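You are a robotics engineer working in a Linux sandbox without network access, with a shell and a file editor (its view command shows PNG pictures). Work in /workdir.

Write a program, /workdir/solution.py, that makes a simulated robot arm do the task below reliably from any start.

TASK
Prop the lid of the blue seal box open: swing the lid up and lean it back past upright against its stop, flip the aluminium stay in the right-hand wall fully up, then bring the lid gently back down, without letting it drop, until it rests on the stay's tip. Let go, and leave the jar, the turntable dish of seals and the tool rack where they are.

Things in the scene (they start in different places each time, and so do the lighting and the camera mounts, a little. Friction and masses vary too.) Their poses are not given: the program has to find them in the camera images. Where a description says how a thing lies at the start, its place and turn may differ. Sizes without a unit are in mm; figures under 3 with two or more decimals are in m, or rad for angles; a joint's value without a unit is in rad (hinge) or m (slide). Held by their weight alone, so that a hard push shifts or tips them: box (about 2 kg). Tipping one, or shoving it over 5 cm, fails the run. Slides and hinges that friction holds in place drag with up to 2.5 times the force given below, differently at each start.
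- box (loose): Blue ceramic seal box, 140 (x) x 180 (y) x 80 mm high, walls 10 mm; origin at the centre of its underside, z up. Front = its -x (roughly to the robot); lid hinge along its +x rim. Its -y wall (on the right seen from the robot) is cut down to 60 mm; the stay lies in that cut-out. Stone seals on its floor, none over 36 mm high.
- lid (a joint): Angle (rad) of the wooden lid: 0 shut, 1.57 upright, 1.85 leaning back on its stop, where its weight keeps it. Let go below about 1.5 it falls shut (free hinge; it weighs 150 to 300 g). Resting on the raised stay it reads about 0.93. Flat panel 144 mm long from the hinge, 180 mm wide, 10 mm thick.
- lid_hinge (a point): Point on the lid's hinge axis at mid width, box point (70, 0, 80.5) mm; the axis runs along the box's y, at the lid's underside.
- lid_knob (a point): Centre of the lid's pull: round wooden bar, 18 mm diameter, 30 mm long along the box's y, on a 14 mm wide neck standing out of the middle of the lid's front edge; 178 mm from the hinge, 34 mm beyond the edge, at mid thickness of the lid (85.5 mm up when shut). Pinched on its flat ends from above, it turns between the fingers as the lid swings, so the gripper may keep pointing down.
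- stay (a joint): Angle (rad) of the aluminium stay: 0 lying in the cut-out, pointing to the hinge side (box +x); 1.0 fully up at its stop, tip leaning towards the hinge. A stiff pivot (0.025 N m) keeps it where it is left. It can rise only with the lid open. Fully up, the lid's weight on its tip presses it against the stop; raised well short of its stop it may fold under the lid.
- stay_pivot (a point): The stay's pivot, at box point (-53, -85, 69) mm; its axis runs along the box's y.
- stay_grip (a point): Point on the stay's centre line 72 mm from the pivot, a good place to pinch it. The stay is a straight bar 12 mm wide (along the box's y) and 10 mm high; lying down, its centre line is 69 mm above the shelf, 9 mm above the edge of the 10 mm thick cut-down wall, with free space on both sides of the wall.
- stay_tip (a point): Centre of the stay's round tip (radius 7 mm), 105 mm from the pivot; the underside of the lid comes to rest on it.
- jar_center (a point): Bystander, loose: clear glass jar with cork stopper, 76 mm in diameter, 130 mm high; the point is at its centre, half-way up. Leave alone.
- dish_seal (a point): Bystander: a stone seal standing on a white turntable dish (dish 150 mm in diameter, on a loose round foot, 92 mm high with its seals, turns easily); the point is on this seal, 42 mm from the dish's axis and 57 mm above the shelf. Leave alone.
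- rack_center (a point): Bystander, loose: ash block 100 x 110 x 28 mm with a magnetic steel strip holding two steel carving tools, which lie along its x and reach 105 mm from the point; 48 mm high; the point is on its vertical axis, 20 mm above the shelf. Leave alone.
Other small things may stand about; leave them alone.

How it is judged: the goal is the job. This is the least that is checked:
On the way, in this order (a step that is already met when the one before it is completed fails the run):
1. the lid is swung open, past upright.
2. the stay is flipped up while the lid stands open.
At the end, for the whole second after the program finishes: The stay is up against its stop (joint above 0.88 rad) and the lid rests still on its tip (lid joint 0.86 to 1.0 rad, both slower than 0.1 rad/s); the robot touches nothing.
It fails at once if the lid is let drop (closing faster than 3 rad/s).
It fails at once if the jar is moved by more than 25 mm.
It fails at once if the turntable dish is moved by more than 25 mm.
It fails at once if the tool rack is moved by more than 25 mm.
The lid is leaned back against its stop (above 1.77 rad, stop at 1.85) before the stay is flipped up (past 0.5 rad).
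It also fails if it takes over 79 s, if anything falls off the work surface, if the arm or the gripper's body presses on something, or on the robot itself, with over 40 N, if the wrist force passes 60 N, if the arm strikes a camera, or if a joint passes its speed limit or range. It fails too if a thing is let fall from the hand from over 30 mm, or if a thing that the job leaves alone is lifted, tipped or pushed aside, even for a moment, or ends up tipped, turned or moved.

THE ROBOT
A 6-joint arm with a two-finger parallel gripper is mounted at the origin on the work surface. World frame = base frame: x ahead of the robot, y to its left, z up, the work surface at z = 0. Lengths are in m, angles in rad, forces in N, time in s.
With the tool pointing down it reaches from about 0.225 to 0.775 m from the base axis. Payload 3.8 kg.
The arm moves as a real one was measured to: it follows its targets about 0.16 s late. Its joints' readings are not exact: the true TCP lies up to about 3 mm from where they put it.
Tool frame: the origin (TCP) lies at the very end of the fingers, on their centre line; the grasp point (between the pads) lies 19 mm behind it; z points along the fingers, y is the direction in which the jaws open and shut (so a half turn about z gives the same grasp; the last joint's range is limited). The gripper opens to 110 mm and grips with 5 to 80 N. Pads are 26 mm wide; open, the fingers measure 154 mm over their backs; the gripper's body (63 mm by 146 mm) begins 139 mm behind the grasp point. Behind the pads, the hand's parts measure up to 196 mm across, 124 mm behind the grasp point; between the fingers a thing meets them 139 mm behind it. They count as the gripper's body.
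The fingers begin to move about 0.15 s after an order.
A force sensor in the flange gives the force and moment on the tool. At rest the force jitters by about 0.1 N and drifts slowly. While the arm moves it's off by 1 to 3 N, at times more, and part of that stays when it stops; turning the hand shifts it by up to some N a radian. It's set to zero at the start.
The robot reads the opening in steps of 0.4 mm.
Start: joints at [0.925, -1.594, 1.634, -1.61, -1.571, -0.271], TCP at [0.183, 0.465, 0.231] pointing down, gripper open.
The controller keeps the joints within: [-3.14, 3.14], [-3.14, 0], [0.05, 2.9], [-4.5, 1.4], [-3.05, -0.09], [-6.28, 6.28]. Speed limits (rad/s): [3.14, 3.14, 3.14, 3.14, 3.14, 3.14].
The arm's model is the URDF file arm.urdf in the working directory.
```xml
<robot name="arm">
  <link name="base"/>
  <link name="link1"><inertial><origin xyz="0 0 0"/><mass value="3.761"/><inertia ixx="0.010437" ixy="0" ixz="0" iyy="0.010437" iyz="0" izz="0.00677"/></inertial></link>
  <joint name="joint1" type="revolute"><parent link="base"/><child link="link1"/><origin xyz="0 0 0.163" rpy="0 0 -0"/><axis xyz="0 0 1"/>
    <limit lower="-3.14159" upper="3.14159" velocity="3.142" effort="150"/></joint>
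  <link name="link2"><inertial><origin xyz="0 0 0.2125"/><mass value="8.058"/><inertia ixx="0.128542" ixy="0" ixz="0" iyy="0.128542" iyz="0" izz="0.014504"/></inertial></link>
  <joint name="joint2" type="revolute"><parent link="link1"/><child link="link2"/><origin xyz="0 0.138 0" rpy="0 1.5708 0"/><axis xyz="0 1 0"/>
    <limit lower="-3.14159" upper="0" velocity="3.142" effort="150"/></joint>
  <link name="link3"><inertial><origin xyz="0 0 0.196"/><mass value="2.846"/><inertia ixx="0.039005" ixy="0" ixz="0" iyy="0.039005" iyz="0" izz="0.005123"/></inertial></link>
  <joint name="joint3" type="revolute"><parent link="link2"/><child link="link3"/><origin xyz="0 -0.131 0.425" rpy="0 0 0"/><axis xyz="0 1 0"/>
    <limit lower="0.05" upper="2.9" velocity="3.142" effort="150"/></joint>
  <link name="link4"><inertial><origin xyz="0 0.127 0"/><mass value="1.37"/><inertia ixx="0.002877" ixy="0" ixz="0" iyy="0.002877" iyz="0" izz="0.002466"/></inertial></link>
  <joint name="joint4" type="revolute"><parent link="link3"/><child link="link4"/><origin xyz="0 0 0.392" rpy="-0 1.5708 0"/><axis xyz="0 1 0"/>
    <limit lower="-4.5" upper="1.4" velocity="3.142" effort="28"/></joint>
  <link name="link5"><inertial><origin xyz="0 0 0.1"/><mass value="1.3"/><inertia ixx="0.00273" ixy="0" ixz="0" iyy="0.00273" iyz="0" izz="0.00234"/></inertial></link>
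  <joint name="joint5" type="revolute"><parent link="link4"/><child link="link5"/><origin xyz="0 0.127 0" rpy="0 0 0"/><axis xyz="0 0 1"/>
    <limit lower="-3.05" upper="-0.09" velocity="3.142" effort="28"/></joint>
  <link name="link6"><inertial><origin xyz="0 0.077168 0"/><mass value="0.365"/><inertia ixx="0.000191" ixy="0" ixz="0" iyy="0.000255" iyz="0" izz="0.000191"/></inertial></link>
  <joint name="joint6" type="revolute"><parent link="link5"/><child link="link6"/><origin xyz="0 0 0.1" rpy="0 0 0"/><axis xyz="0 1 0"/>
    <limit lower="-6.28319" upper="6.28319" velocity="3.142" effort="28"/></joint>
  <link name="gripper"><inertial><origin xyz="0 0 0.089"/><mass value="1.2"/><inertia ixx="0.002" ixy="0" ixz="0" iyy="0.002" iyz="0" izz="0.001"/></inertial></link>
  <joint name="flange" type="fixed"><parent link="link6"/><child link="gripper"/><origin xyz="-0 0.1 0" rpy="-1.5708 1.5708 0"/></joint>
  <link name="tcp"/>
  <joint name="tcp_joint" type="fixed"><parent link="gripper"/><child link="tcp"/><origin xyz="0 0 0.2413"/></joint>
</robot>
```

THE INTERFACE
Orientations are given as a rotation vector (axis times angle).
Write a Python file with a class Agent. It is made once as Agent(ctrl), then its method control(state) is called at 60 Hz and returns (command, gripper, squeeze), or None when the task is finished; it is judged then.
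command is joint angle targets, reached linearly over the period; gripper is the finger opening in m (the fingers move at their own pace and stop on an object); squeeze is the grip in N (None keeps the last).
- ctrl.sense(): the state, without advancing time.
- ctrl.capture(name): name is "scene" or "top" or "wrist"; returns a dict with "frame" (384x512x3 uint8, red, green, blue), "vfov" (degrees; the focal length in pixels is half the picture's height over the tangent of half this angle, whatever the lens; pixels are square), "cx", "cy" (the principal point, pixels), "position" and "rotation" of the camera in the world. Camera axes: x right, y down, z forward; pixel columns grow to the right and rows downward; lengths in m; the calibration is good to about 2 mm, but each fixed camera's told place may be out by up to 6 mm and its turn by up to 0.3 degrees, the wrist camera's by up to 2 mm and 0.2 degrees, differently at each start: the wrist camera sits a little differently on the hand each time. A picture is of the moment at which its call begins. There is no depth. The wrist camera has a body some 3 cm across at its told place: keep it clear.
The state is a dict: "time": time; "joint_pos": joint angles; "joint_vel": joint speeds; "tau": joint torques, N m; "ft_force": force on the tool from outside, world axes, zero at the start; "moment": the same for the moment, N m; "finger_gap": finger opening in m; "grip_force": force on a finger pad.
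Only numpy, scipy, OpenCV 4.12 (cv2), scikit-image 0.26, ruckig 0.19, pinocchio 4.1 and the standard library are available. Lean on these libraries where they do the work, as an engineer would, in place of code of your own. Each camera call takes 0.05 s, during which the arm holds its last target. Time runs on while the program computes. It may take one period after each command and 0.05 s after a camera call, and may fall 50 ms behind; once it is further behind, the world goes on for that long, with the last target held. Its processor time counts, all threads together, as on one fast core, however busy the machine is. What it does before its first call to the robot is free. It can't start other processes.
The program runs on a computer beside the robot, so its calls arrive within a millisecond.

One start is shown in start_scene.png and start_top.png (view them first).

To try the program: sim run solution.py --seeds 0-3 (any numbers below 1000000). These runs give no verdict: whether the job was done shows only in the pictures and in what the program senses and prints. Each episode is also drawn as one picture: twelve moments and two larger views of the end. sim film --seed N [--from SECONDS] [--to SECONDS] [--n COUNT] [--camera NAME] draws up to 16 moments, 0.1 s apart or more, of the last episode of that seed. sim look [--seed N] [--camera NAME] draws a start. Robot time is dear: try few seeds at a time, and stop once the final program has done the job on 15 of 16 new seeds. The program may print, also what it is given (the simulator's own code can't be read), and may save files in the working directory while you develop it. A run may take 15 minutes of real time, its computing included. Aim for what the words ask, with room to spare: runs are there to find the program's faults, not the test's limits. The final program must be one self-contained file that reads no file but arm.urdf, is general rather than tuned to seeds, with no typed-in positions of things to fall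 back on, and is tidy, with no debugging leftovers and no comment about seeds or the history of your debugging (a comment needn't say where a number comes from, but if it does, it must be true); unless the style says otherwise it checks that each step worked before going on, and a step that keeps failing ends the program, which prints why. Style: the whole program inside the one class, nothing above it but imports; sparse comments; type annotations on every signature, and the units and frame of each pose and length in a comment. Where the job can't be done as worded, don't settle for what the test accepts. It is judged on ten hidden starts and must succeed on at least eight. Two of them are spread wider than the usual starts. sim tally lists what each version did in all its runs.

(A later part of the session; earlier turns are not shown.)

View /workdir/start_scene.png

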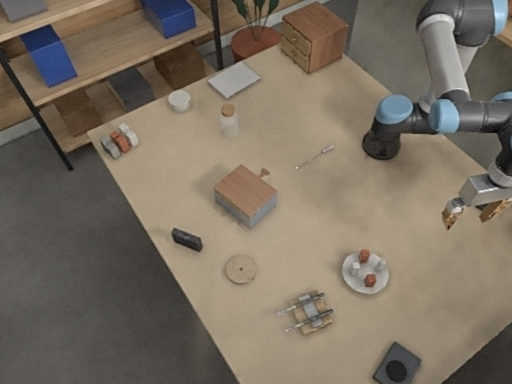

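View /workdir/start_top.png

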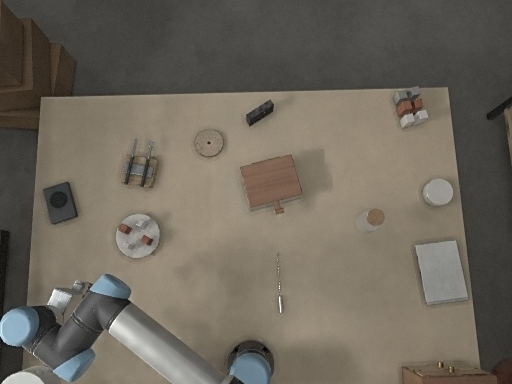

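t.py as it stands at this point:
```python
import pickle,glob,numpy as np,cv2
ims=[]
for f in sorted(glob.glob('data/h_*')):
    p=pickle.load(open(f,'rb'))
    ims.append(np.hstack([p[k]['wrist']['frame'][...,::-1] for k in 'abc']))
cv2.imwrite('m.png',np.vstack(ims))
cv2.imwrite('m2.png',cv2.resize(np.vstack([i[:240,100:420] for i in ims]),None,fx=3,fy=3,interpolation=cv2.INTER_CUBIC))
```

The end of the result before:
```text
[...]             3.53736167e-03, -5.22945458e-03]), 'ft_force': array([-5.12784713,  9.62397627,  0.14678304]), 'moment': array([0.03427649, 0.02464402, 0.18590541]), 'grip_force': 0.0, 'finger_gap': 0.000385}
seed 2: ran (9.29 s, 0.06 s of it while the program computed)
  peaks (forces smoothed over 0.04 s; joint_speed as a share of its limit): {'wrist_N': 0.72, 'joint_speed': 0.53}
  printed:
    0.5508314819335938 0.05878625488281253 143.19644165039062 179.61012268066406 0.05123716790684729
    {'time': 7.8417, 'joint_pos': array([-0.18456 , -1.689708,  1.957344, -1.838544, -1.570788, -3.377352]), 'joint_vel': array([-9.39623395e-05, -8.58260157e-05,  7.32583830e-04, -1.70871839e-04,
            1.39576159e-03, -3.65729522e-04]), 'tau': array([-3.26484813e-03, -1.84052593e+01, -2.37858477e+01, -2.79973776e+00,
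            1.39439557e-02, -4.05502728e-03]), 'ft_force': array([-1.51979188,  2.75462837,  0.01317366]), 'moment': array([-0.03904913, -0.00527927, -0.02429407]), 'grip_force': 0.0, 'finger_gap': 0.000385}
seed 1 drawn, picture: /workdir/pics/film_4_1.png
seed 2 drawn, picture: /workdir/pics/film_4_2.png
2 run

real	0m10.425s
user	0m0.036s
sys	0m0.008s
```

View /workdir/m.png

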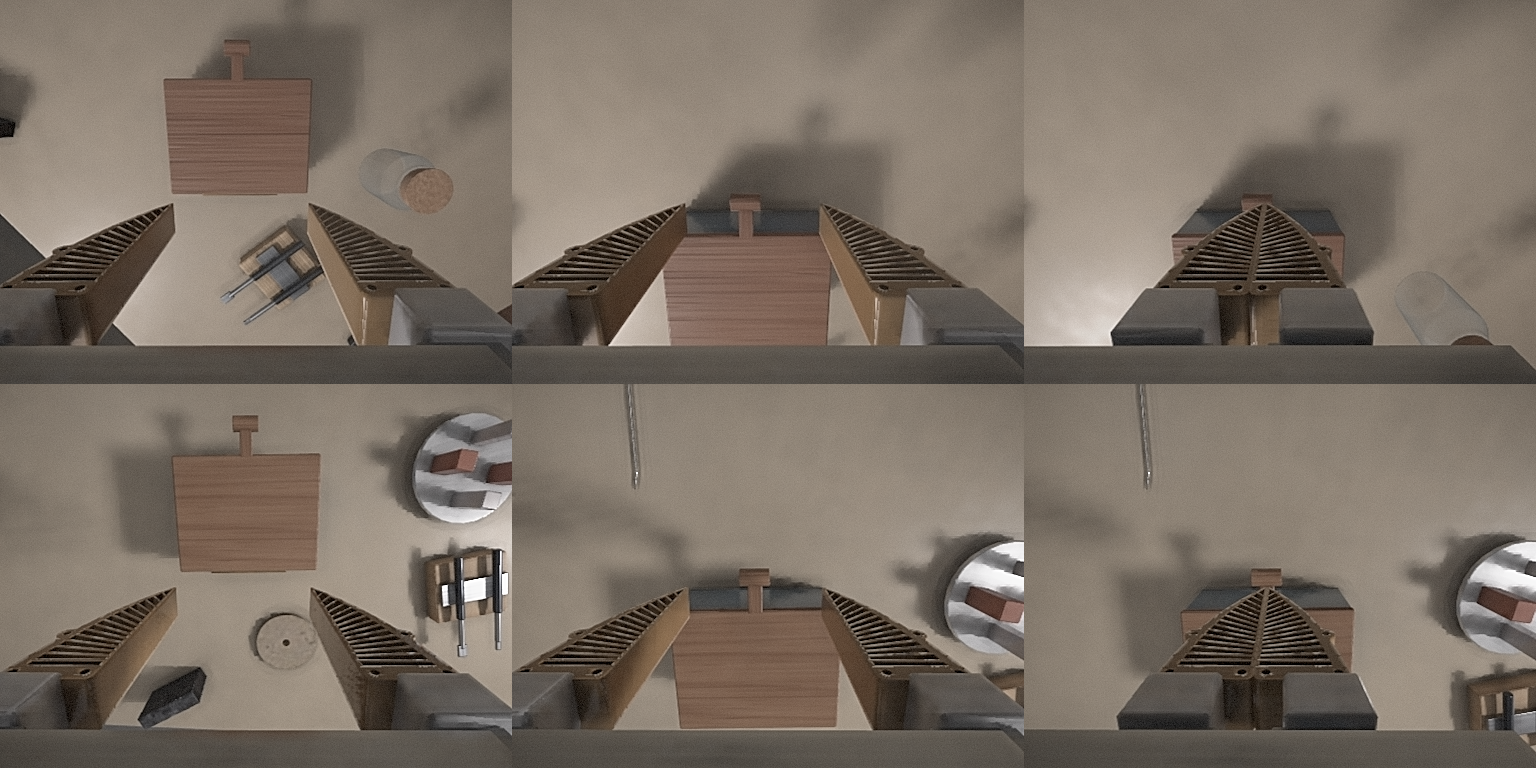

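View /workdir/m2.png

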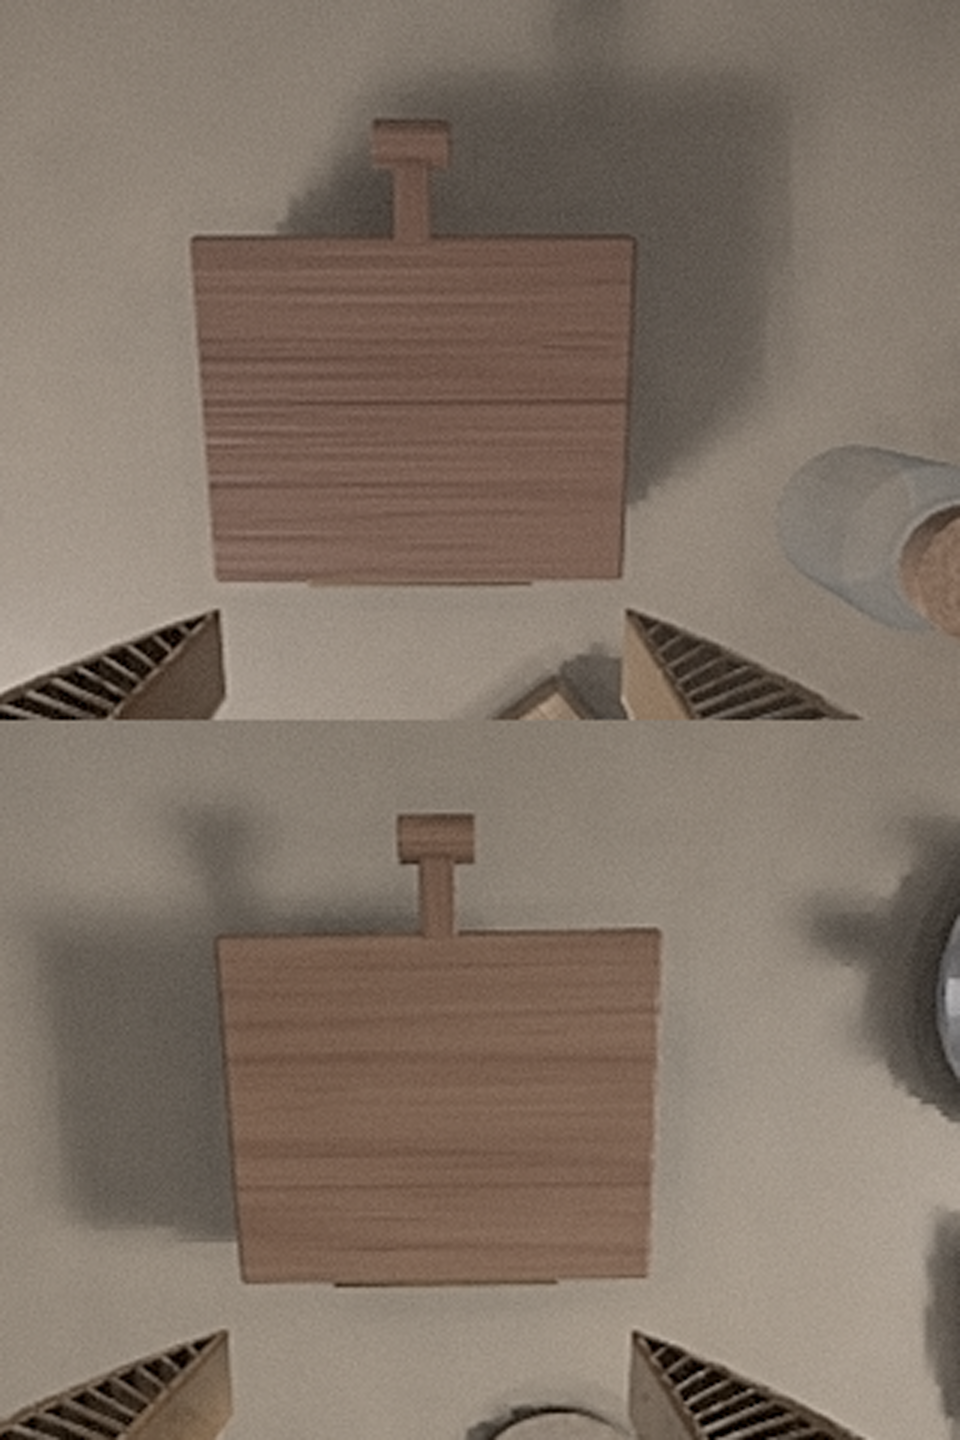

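```bash
cd /workdir; cat > solution.py <<'E'
from collections.abc import Callable, Generator
from pathlib import Path
from typing import Any

import cv2
import numpy as np
import pinocchio as pin
from scipy.ndimage import gaussian_filter1d, map_coordinates
from scipy.optimize import least_squares


class Agent:
    DT = 1 / 60
    HINGE = np.array([0.070, 0.0, 0.0805])
    PIVOT = np.array([-0.053, -0.085, 0.069])
    LID_TILT = -0.25

    def __init__(self, ctrl: Any) -> None:
        cv2.setNumThreads(1)
        self.model = pin.buildModelFromUrdf("arm.urdf")
        self.data = self.model.createData()
        self.tcp = self.model.getFrameId("tcp")
        self.ctrl = ctrl
        self.state = ctrl.sense()
        self.q = np.array(self.state["joint_pos"])
        self.opening, self.squeeze = 0.11, 10.0
        self.box = pin.SE3.Identity()
        self.job = self.run()

    def control(self, state):
        self.state = state
        try:
            next(self.job)
        except StopIteration:
            return None
        return self.q, self.opening, self.squeeze

    def fk(self, q):
        pin.framesForwardKinematics(self.model, self.data, q)
        return self.data.oMf[self.tcp].copy()

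    def ik(self, pose, q):
        for _ in range(30):
            err = pin.log6(self.fk(q).actInv(pose)).vector
            if np.linalg.norm(err) < 1e-6:
                return q
            jac = pin.computeFrameJacobian(self.model, self.data, q, self.tcp)
            step = jac.T @ np.linalg.solve(jac @ jac.T + 1e-6 * np.eye(6), err)
            q = q + step * min(1, 0.4 / np.abs(step).max())
        raise RuntimeError("out of reach")

    def ramp(self, dur):
        t = np.linspace(0, 1, int(dur / self.DT) + 2)[1:]
        return t**3 * (10 - 15 * t + 6 * t * t)

    def wait(self, dur):
        for _ in range(round(dur / self.DT)):
            yield

    def hand(self, p, tilt=0.0, depth=0.0):
        r = pin.exp3(np.array([0, tilt, 0.0])) @ np.diag([1.0, -1, -1])
        return self.box * pin.SE3(r, np.asarray(p) + depth * r[:, 2])

    def move(self, goal, dur):
        a = self.fk(self.q)
        w = pin.log3(a.rotation.T @ goal.rotation)
        for s in self.ramp(dur):
            self.q = self.ik(pin.SE3(a.rotation @ pin.exp3(w * s), a.translation + s * (goal.translation - a.translation)), self.q)
            yield

    def on_lid(self, angle, p):
        return self.HINGE + np.asarray(p) @ pin.exp3(np.array([0, angle, 0.0])).T

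    def on_stay(self, angle, p):
        return self.PIVOT + np.asarray(p) @ pin.exp3(np.array([0, -angle, 0.0])).T

    def knob(self, a, depth=0.019):
        return self.hand(self.on_lid(a, [-0.178, 0, 0.005]), self.LID_TILT, depth)

    def stay(self, a, depth=0.012):
        return self.hand(self.on_stay(a, [0.072, 0, 0]), 0, depth)

    def arc(self, f, a, b, dur):
        for s in self.ramp(dur):
            self.q = self.ik(f(a + (b - a) * s), self.q)
            yield

    def project(self, shot, p):
        c = (p - shot["position"]) @ pin.exp3(np.asarray(shot["rotation"]))
        f = shot["frame"].shape[0] / 2 / np.tan(np.radians(shot["vfov"]) / 2)
        return f * c[..., :2] / c[..., 2:] + [shot["cx"], shot["cy"]]

    def redness(self, shot):
        return cv2.cvtColor(shot["frame"].astype(np.float32) / 255, cv2.COLOR_RGB2LAB)[..., 1]

    def box_pose(self, x):
        return pin.SE3(pin.exp3(np.array([0, 0, x[2]])), np.array([x[0], x[1], 0.0]))

    def find_box(self, shot):
        cell = 0.003
        xs, ys = np.meshgrid(np.arange(0.15, 1.0, cell), np.arange(-0.65, 0.65, cell))
        uv = self.project(shot, np.stack([xs, ys, np.full_like(xs, 0.0905)], -1)).astype(np.float32)
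        red = cv2.remap(self.redness(shot), uv, None, cv2.INTER_LINEAR, borderMode=cv2.BORDER_REPLICATE)
        red = np.clip(red - np.median(red), 0, 6)
        half = 45
        gx, gy = np.meshgrid(*[np.arange(-half, half + 1) * cell] * 2)
        best = (-1, None)
        for yaw in np.radians(np.arange(-100, 101, 4)):
            x, y = gx * np.cos(yaw) + gy * np.sin(yaw), np.abs(gy * np.cos(yaw) - gx * np.sin(yaw))
            shape = ((np.abs(x + 0.002) < 0.072) & (y < 0.09)) | ((x < 0) & (x > -0.117) & (y < np.where(x < -0.099, 0.015, 0.007)))
            _, score, _, (c, r) = cv2.minMaxLoc(cv2.matchTemplate(red, shape.astype(np.float32), cv2.TM_CCOEFF_NORMED))
            if score > best[0]:
                best = (score, np.array([xs[r + half, c + half], ys[r + half, c + half], yaw]))
        print("coarse", best)
        return best[1]

    def fit_lid(self, shot, x):
        edges = [((-0.074, 0.015), (-0.074, 0.085)), ((-0.074, -0.085), (-0.074, -0.015)),
                 ((-0.068, 0.09), (0.064, 0.09)), ((0.064, -0.09), (-0.068, -0.09)),
                 ((0.07, 0.085), (0.07, 0.055)), ((0.07, -0.055), (0.07, -0.085))]
        pts, out = [], []
        for a, b in np.array(edges):
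            n = int(np.linalg.norm(b - a) / 0.004)
            d = (b - a) / np.linalg.norm(b - a)
            pts.append(np.c_[np.linspace(a, b, n), np.full(n, 0.0905)])
            out.append(np.tile([-d[1], d[0], 0], (n, 1)))
        pts, out = np.vstack(pts), np.vstack(out)
        red = cv2.GaussianBlur(self.redness(shot), (0, 0), 0.8)
        def px(x, p):
            b = self.box_pose(x)
            return self.project(shot, p @ b.rotation.T + b.translation + [0, 0, x[3]])
        x = np.r_[x[:3], 0.0]
        for reach in (16, 8, 4):
            uv = px(x, pts)
            n = px(x, pts + 0.001 * out) - uv
            n /= np.linalg.norm(n, axis=1, keepdims=True)
            off = np.arange(-reach, reach + 0.1, 0.25)
            s = uv[:, None] + off[None, :, None] * n[:, None]
            g = -gaussian_filter1d(map_coordinates(red, [s[..., 1], s[..., 0]], order=1), 4, order=1)
            seen = uv + off[g.argmax(1)][:, None] * n
            r = least_squares(lambda x: ((px(x, pts) - seen) * n).sum(1), x, loss="cauchy", f_scale=1.0, x_scale=[.001, .001, .01, .003])
            x = r.x
        print("fine", x, np.std(r.fun), np.mean(np.abs(r.fun) < 1))
        return x

    def mark(self, name, snap=False):
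        pass

    def grip(self, force):
        self.opening, self.squeeze = 0.0, force
        yield from self.wait(1.2)

    def run(self):
        x = self.find_box(self.ctrl.capture("top"))
        self.box = self.box_pose(x)
        view = self.hand([0.055, 0, 0.23])
        a = self.fk(self.q)
        yaw0 = np.arctan2(a.rotation[1, 0], a.rotation[0, 0])
        q0 = self.q.copy()
        seed = q0.copy()
        seed[0] += np.arctan2(view.translation[1], view.translation[0]) - np.arctan2(a.translation[1], a.translation[0])
        seed[5] += seed[0] - q0[0] - (x[2] - yaw0)
        q1 = self.ik(view, seed)
        for s in self.ramp(3.2):
            self.q = q0 + s * (q1 - q0)
            yield
        yield from self.wait(0.5)
        self.mark("view", True)
        x = self.fit_lid(self.ctrl.capture("wrist"), x)
        self.box = self.box_pose(x)
        self.opening = 0.06
        yield from self.move(self.knob(0, -0.04), 1.5)
        yield from self.move(self.knob(0), 1.0)
        yield from self.wait(0.5)
        self.mark("atknob", True)
        yield from self.grip(10)
        self.mark("gripped", True)
        yield from self.arc(self.knob, 0, 1.80, 4.5)
        yield from self.wait(0.5)
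        self.mark("creep", True)
        yield from self.arc(self.knob, 1.80, 1.86, 1.5)
        yield from self.wait(0.5)
        self.mark("release", True)
        self.opening = 0.06
        yield from self.wait(0.8)
        yield from self.move(self.knob(1.85, -0.04), 0.8)
        self.opening = 0.11
        yield from self.move(self.hand([0.05, 0.0, 0.30]), 1.2)
        yield from self.wait(0.5)
        self.mark("open1", True)
        yield from self.move(self.hand([0.03, -0.085, 0.18]), 1.5)
        yield from self.wait(0.5)
        self.mark("open2", True)
        self.opening = 0.04
        yield from self.move(self.stay(0, -0.04), 1.0)
        yield from self.move(self.stay(0), 1.0)
        yield from self.wait(0.5)
        self.mark("atstay", True)
        yield from self.grip(6)
        self.mark("gripped2", True)
        yield from self.arc(self.stay, 0, 0.9, 2.5)
        yield from self.wait(0.5)
        self.mark("creep2", True)
        yield from self.arc(self.stay, 0.9, 1.06, 2.0)
        yield from self.wait(0.5)
        self.mark("release2", True)
        self.opening = 0.04
        yield from self.wait(0.8)
        yield from self.move(self.stay(1.0, -0.07), 1.0)
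        self.opening = 0.11
        yield from self.wait(0.5)
        self.mark("up1", True)
        yield from self.move(self.hand([0.05, 0.0, 0.30]), 1.2)
        yield from self.wait(0.5)
        self.mark("up2", True)
        self.opening = 0.06
        yield from self.move(self.knob(1.85, -0.04), 1.0)
        yield from self.move(self.knob(1.85), 1.0)
        yield from self.wait(0.5)
        self.mark("atknob2", True)
        yield from self.grip(10)
        self.mark("gripped3", True)
        yield from self.arc(self.knob, 1.85, 1.0, 3.0)
        yield from self.wait(0.5)
        self.mark("creep3", True)
        yield from self.arc(self.knob, 1.0, 0.91, 2.0)
        yield from self.wait(0.5)
        self.mark("release3", True)
        self.opening = 0.06
        yield from self.wait(0.8)
        yield from self.move(self.knob(0.93, -0.05), 0.8)
        self.opening = 0.11
        yield from self.move(self.hand([0.05, 0.0, 0.30]), 1.2)
        yield from self.wait(0.5)
        self.mark("end", True)
E
cat > wrap.txt <<'E'

import pickle, time
_Base = Agent
class Agent(_Base):
    def __init__(self, ctrl):
        self.log=[]; self.marks={}
        super().__init__(ctrl)
    def mark(self,name,snap=False):
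        self.marks[name]=dict(t=self.state['time'],box=self.box.homogeneous,state=self.state,wrist=self.ctrl.capture('wrist'))
    def control(self,s):
        r=super().control(s)
        self.log.append(np.r_[s['time'],s['ft_force']@self.box.rotation,s['finger_gap'],s['grip_force'],self.box.actInv(self.fk(s['joint_pos'])).translation,self.box.actInv(self.fk(self.q)).translation])
        if r is None: pickle.dump((np.array(self.log),self.marks),open(f"data/r_{time.time_ns()}.pkl","wb"))
        return r
E
cat solution.py wrap.txt > dev.py; sim run dev.py --seeds 2; python -c "import matplotlib"
```

```text
seed 2: ran (49.18 s, 0.15 s of it while the program computed)
  peaks (forces smoothed over 0.04 s; joint_speed as a share of its limit): {'wrist_N': 6.19, 'joint_speed': 0.56}
  printed:
    coarse (0.9693584442138672, array([0.552     , 0.058     , 0.06981317]))
    fine [ 0.5485814   0.05801846  0.06299343 -0.0032462 ] 0.15716261224653766 1.0
seed 2 drawn, picture: /workdir/pics/film_5_2.png
1 run
Traceback (most recent call last):
  File "<string>", line 1, in <module>
    import matplotlib
ModuleNotFoundError: No module named 'matplotlib'
```

```bash
cd /workdir; cat > show.py <<'E'
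import pickle,glob,sys,numpy as np,cv2
f=sorted(glob.glob('data/r_*'))[int(sys.argv[1]) if len(sys.argv)>1 else -1]
L,M=pickle.load(open(f,'rb'))
ims=[]
for k,v in M.items():
    i=v['wrist']['frame'][...,::-1].copy();cv2.putText(i,f"{k} {v['t']:.1f}",(5,375),0,.6,(0,255,255),1);ims.append(i)
while len(ims)%4: ims.append(ims[0]*0)
cv2.imwrite('m.png',np.vstack([np.hstack(ims[r:r+4]) for r in range(0,len(ims),4)]))
W,H=1900,1000;im=np.full((H,W,3),255,'uint8');T=L[-1,0]
for n in range(-20,21,1):
    y=int(H/2-n*40);cv2.line(im,(0,y),(W,y),(225,)*3 if n%5 else (170,)*3);cv2.putText(im,str(n),(0,y),0,.4,(0,0,0))
for j,(k,v) in enumerate(M.items()):
    x=int(v['t']/T*W);cv2.line(im,(x,0),(x,H),(180,)*3);cv2.putText(im,k,(x,15+15*(j%3)),0,.45,(0,0,0))
for c,col,s in((1,(0,0,255),1),(2,(0,150,0),1),(3,(255,0,0),1),(4,(0,0,0),100),(5,(200,0,200),.5)):
    cv2.polylines(im,[np.c_[L[:,0]/T*W,H/2-L[:,c]*40*s].astype('int32')],False,col,1)
cv2.imwrite('m2.png',im)
for k,v in M.items():
    i=np.searchsorted(L[:,0],v['t']);i=min(i,len(L)-1);print(k,np.round(L[i,:4],2),np.round(L[i,4]*1e3,1),np.round(L[i,5],1),np.round(L[i,6:]*1e3,1))
E
python show.py
```

View /workdir/m.png

View /workdir/m2.png

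View /workdir/pics/film_5_2.png

```text
view [ 3.92 -1.51  2.56  0.36] 110.1 0.0 [5.84e+01 1.00e-01 2.30e+02 5.84e+01 1.00e-01 2.30e+02]
atknob [ 7.05 -1.52  2.48  0.23] 60.1 0.0 [-103.3   -0.    67.1 -103.3   -0.    67.1]
gripped [ 8.3  -1.62  2.9   0.47] 28.1 10.0 [-103.3    0.    67.1 -103.3   -0.    67.1]
creep [13.37 -1.91  4.9   3.43] 28.1 10.0 [120.2   0.4 234.8 120.   -0.  234.3]
release [15.43 -4.9   4.85  5.05] 28.1 10.0 [130.3   0.3 231.8 130.3  -0.  231.3]
open1 [18.82 -1.21  2.8  -0.11] 110.1 0.0 [ 50.   0. 300.  50.  -0. 300.]
open2 [20.88 -1.37  2.74 -0.04] 110.1 0.0 [ 30. -85. 180.  30. -85. 180.]
atstay [23.47 -1.88  2.62  0.66] 40.0 0.0 [ 19. -85.  57.  19. -85.  57.]
gripped2 [24.72 -1.72  2.96  1.01] 10.8 6.0 [ 19.  -84.9  57.   19.  -85.   57. ]
creep2 [27.78  0.95  2.67 -0.91] 11.2 6.0 [ -8.  -85.  113.5  -8.2 -85.  113.4]
release2 [30.35  0.73  2.81 -0.36] 11.2 6.0 [-17.5 -84.9 119.9 -17.8 -85.  119.8]
up1 [32.72 -1.97  2.46 -0.3 ] 109.7 0.0 [-14.1 -85.  199.6 -14.1 -85.  199.6]
up2 [34.48 -1.45  2.33 -0.51] 110.1 0.0 [ 50.   0. 300.  50.  -0. 300.]
atknob2 [37.07 -1.44  2.75  0.23] 60.1 0.0 [128.6  -0.  231.8 128.6   0.  231.8]
gripped3 [38.32 -1.45  2.7   0.48] 28.1 10.0 [128.6  -0.  231.9 128.6   0.  231.8]
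creep3 [41.88 -0.34  5.17 -1.85] 28.1 10.0 [-17.3   0.4 214.5 -17.3   0.  214.6]
release3 [44.45  3.24  4.16  4.  ] 28.1 10.0 [-2.980e+01  1.000e-01  2.065e+02 -3.060e+01  0.000e+00  2.057e+02]
end [47.83 -1.82  2.49 -0.13] 110.1 0.0 [ 50.  -0. 300.  50.  -0. 300.]
```

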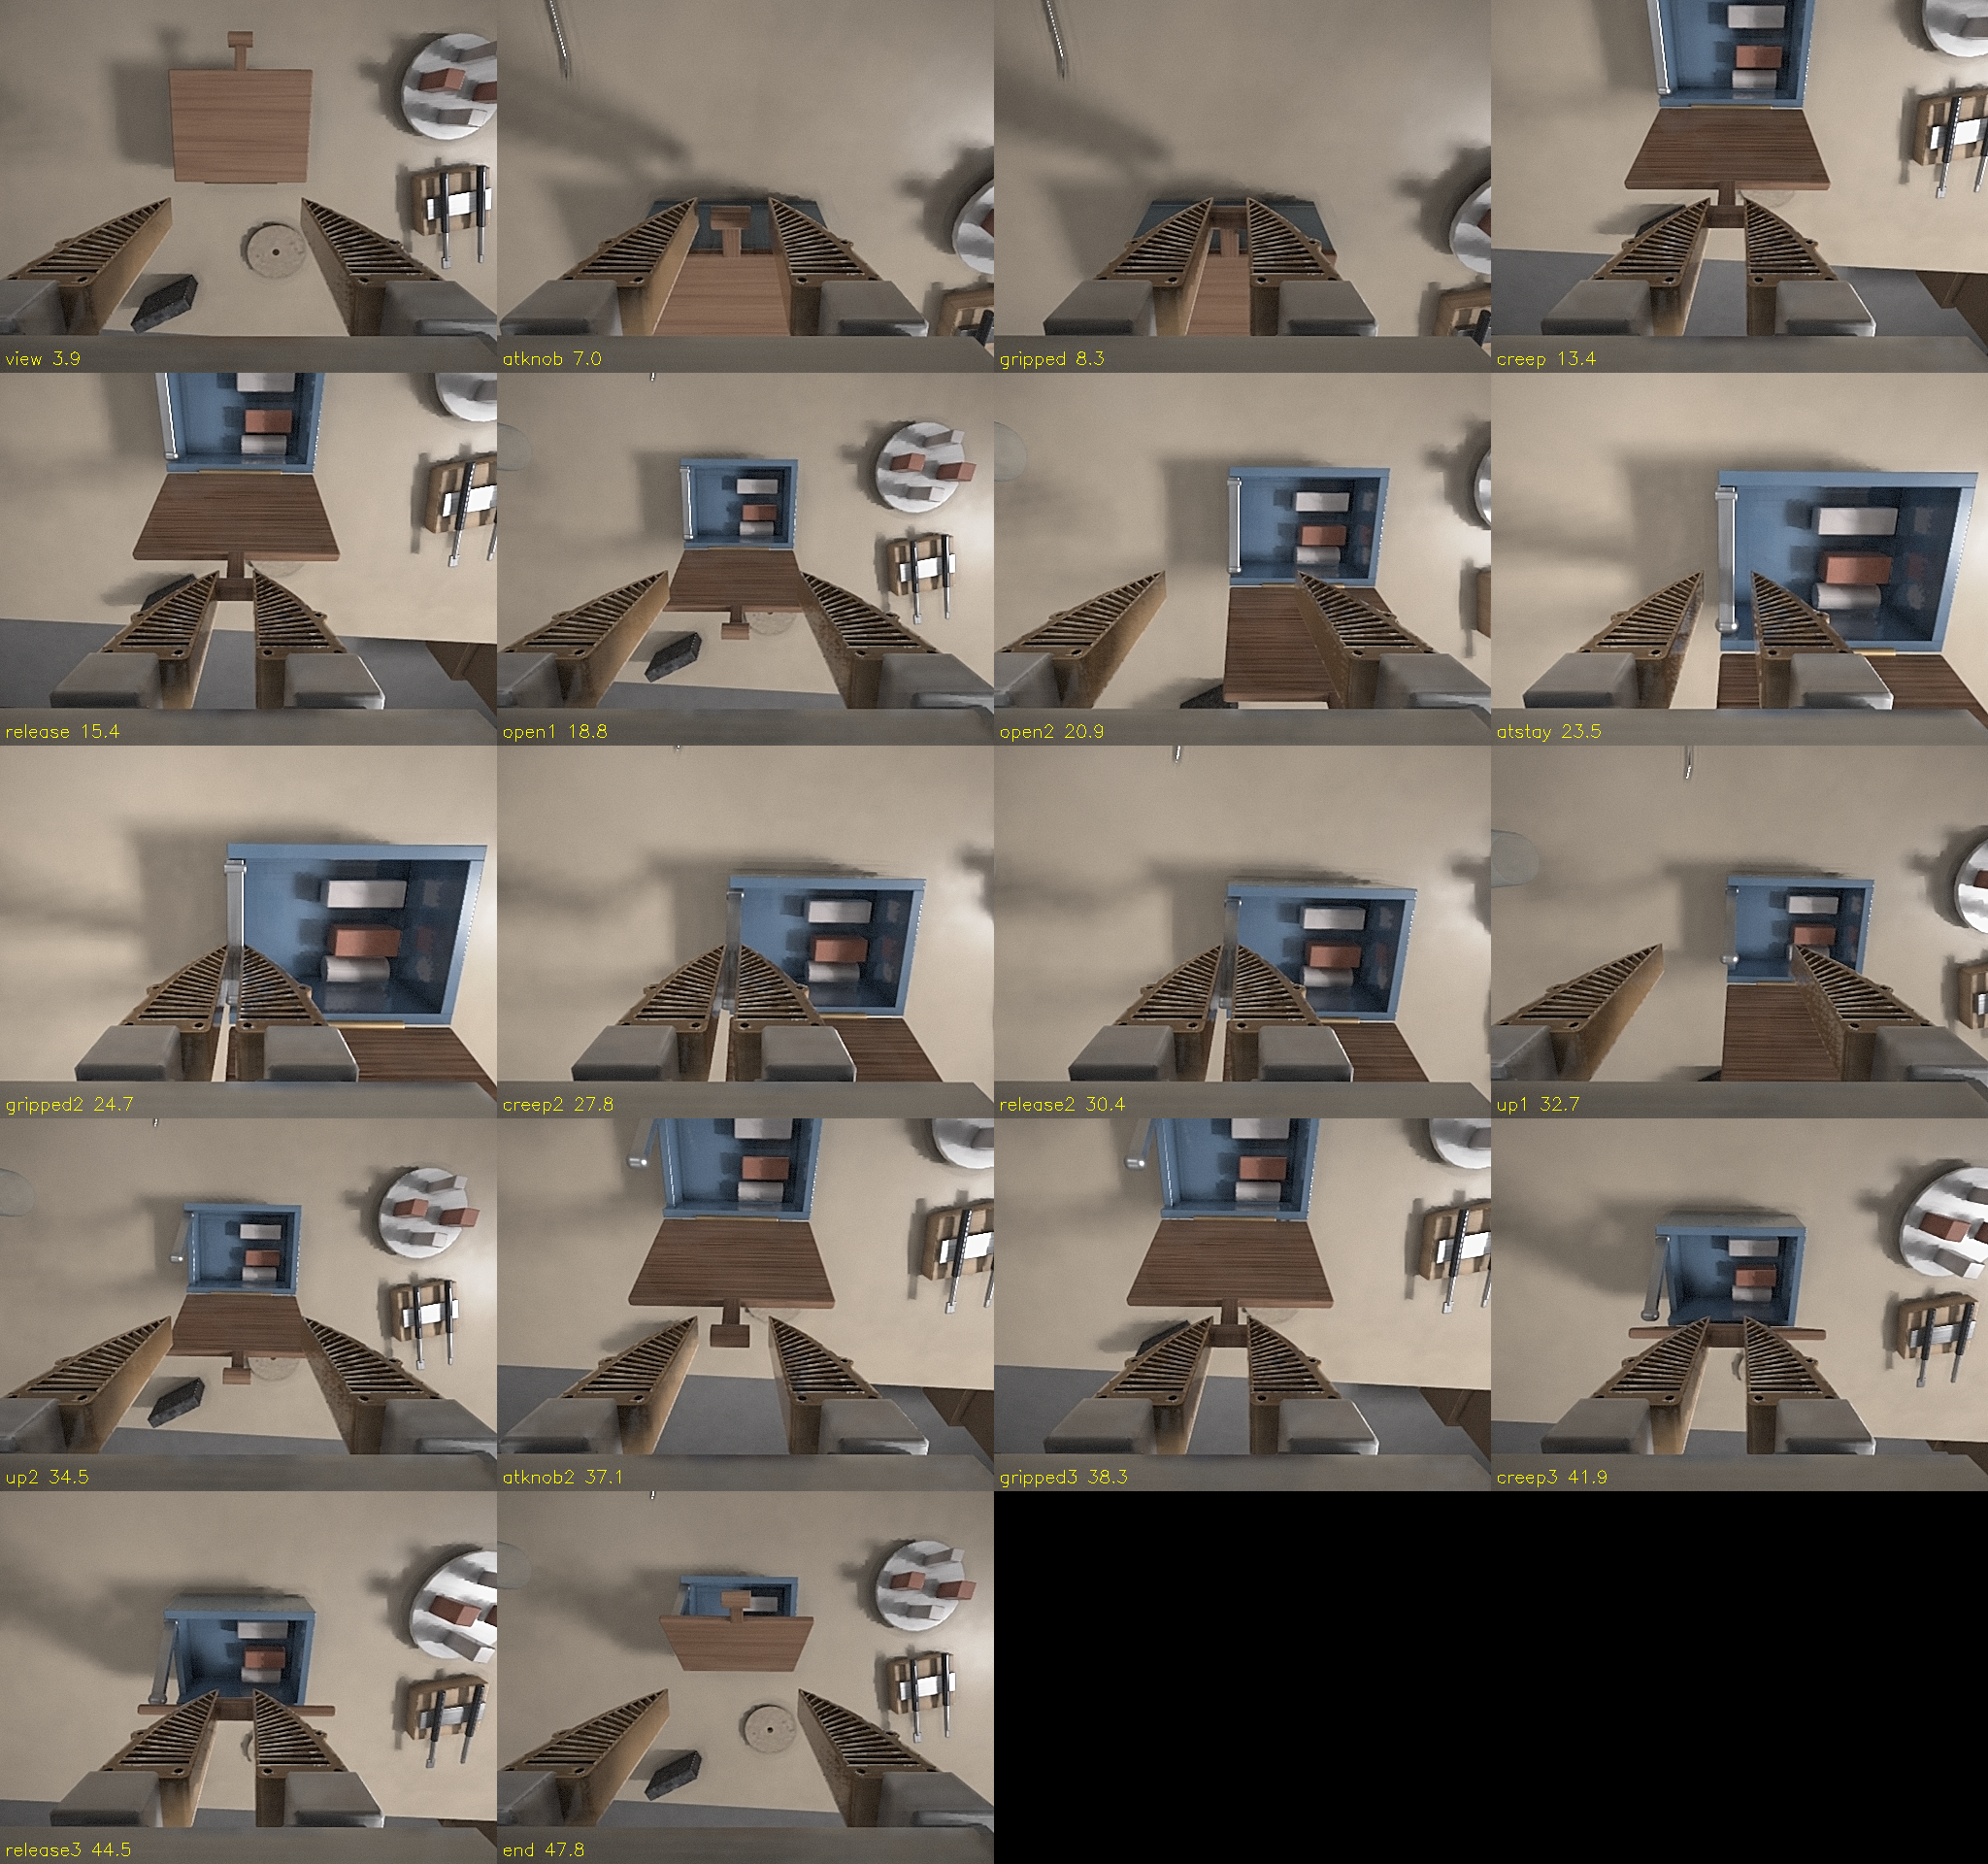

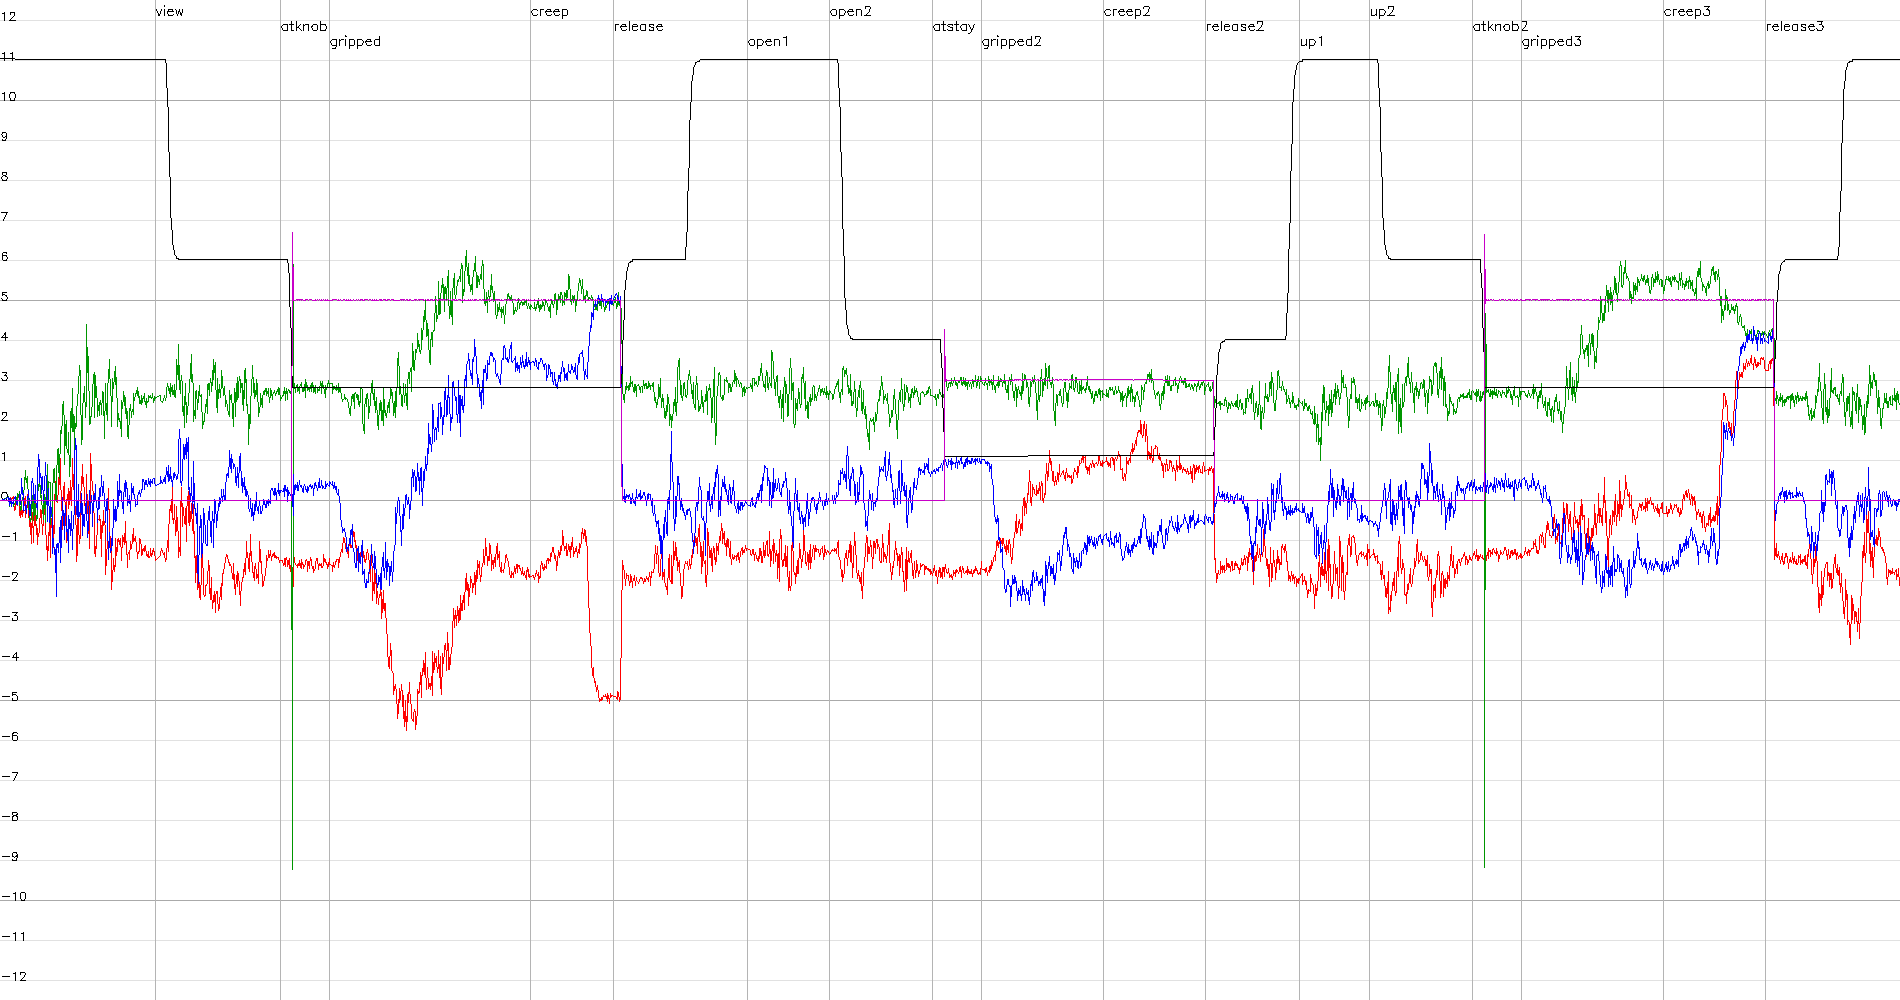

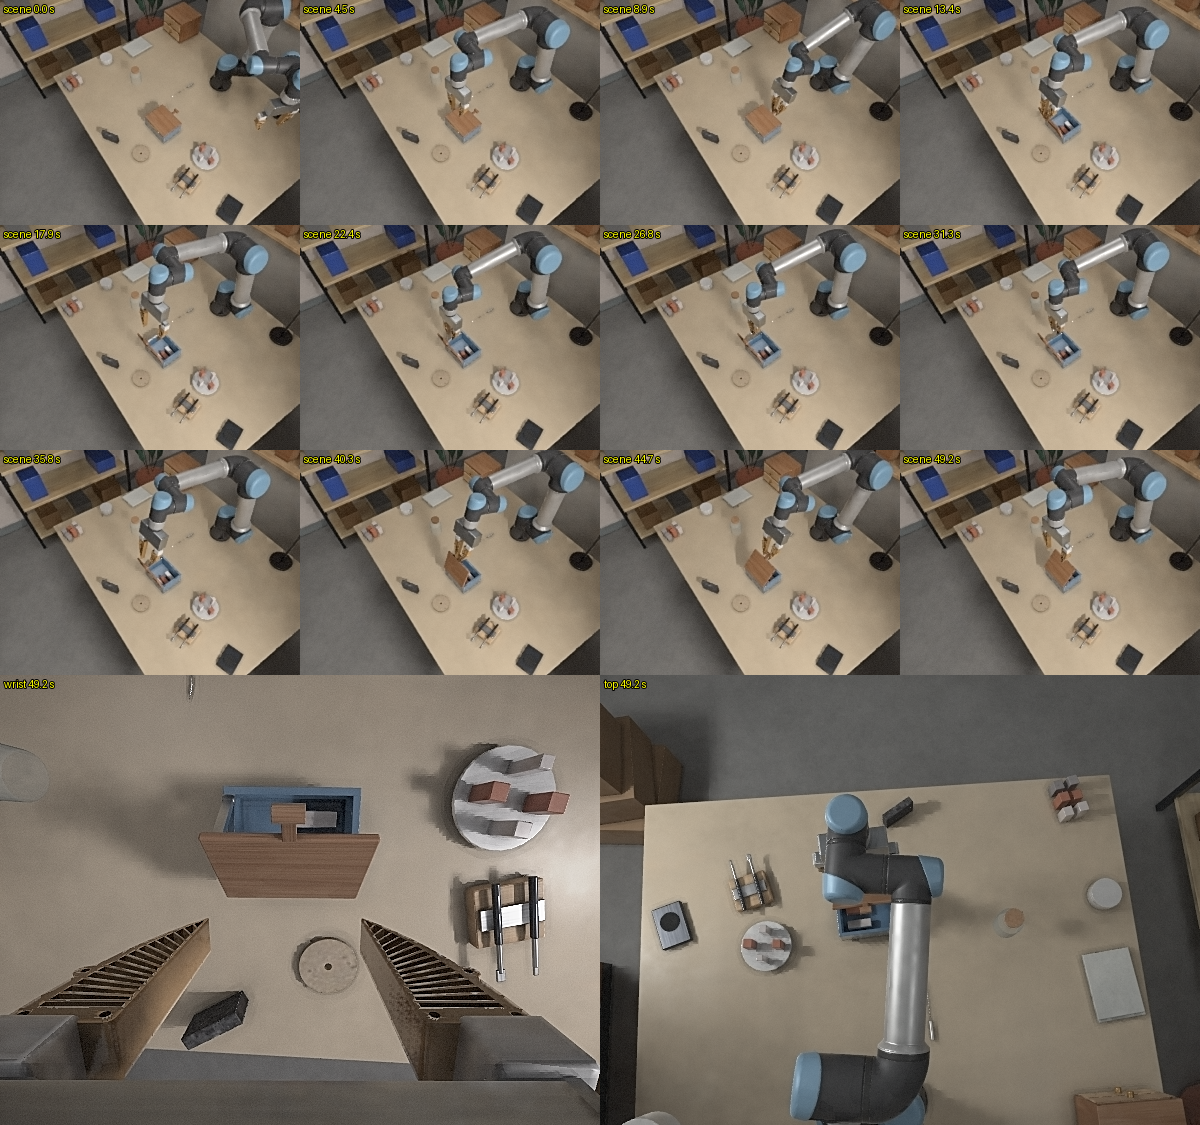

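```bash
cd /workdir; cat > t.py <<'E'
import pickle,glob,numpy as np,cv2,pinocchio as pin,solution
class C:
    def sense(s): return {'joint_pos':np.zeros(6)}
A=solution.Agent(C())
L,M=pickle.load(open(sorted(glob.glob('data/r_*'))[-1],'rb'))
A.box=pin.SE3(M['up2']['box']);B=A.box
out=[]
for k,la,sa in (('open1',1.85,0),('up2',1.85,1),('atknob2',1.85,1),('end',.93,1),('up1',1.85,1),('atstay',1.85,0)):
    s=M[k]['wrist'];im=cv2.resize(s['frame'][...,::-1],None,fx=4,fy=4,interpolation=cv2.INTER_CUBIC)
    def dr(p,c):
        for u in A.project(s,p@B.rotation.T+B.translation): cv2.circle(im,tuple((u*4+1.5).astype(int)),2,c,-1)
    dr(A.on_lid(la,[[x,y,z] for x in(0,-.144) for y in(-.09,.09) for z in (0,.01)]),(0,255,0))
    dr(A.on_stay(sa,[[x,y,z] for x in(0,.05,.105) for y in(-.006,.006) for z in (-.005,.005)]),(0,0,255))
    dr(A.on_stay(sa,[[.112,0,0]]),(0,255,255))
    out.append(im[100:1100,500:1140])
cv2.imwrite('m.png',np.vstack([np.hstack(out[:3]),np.hstack(out[3:])]))
E
python t.py
```

View /workdir/m.png

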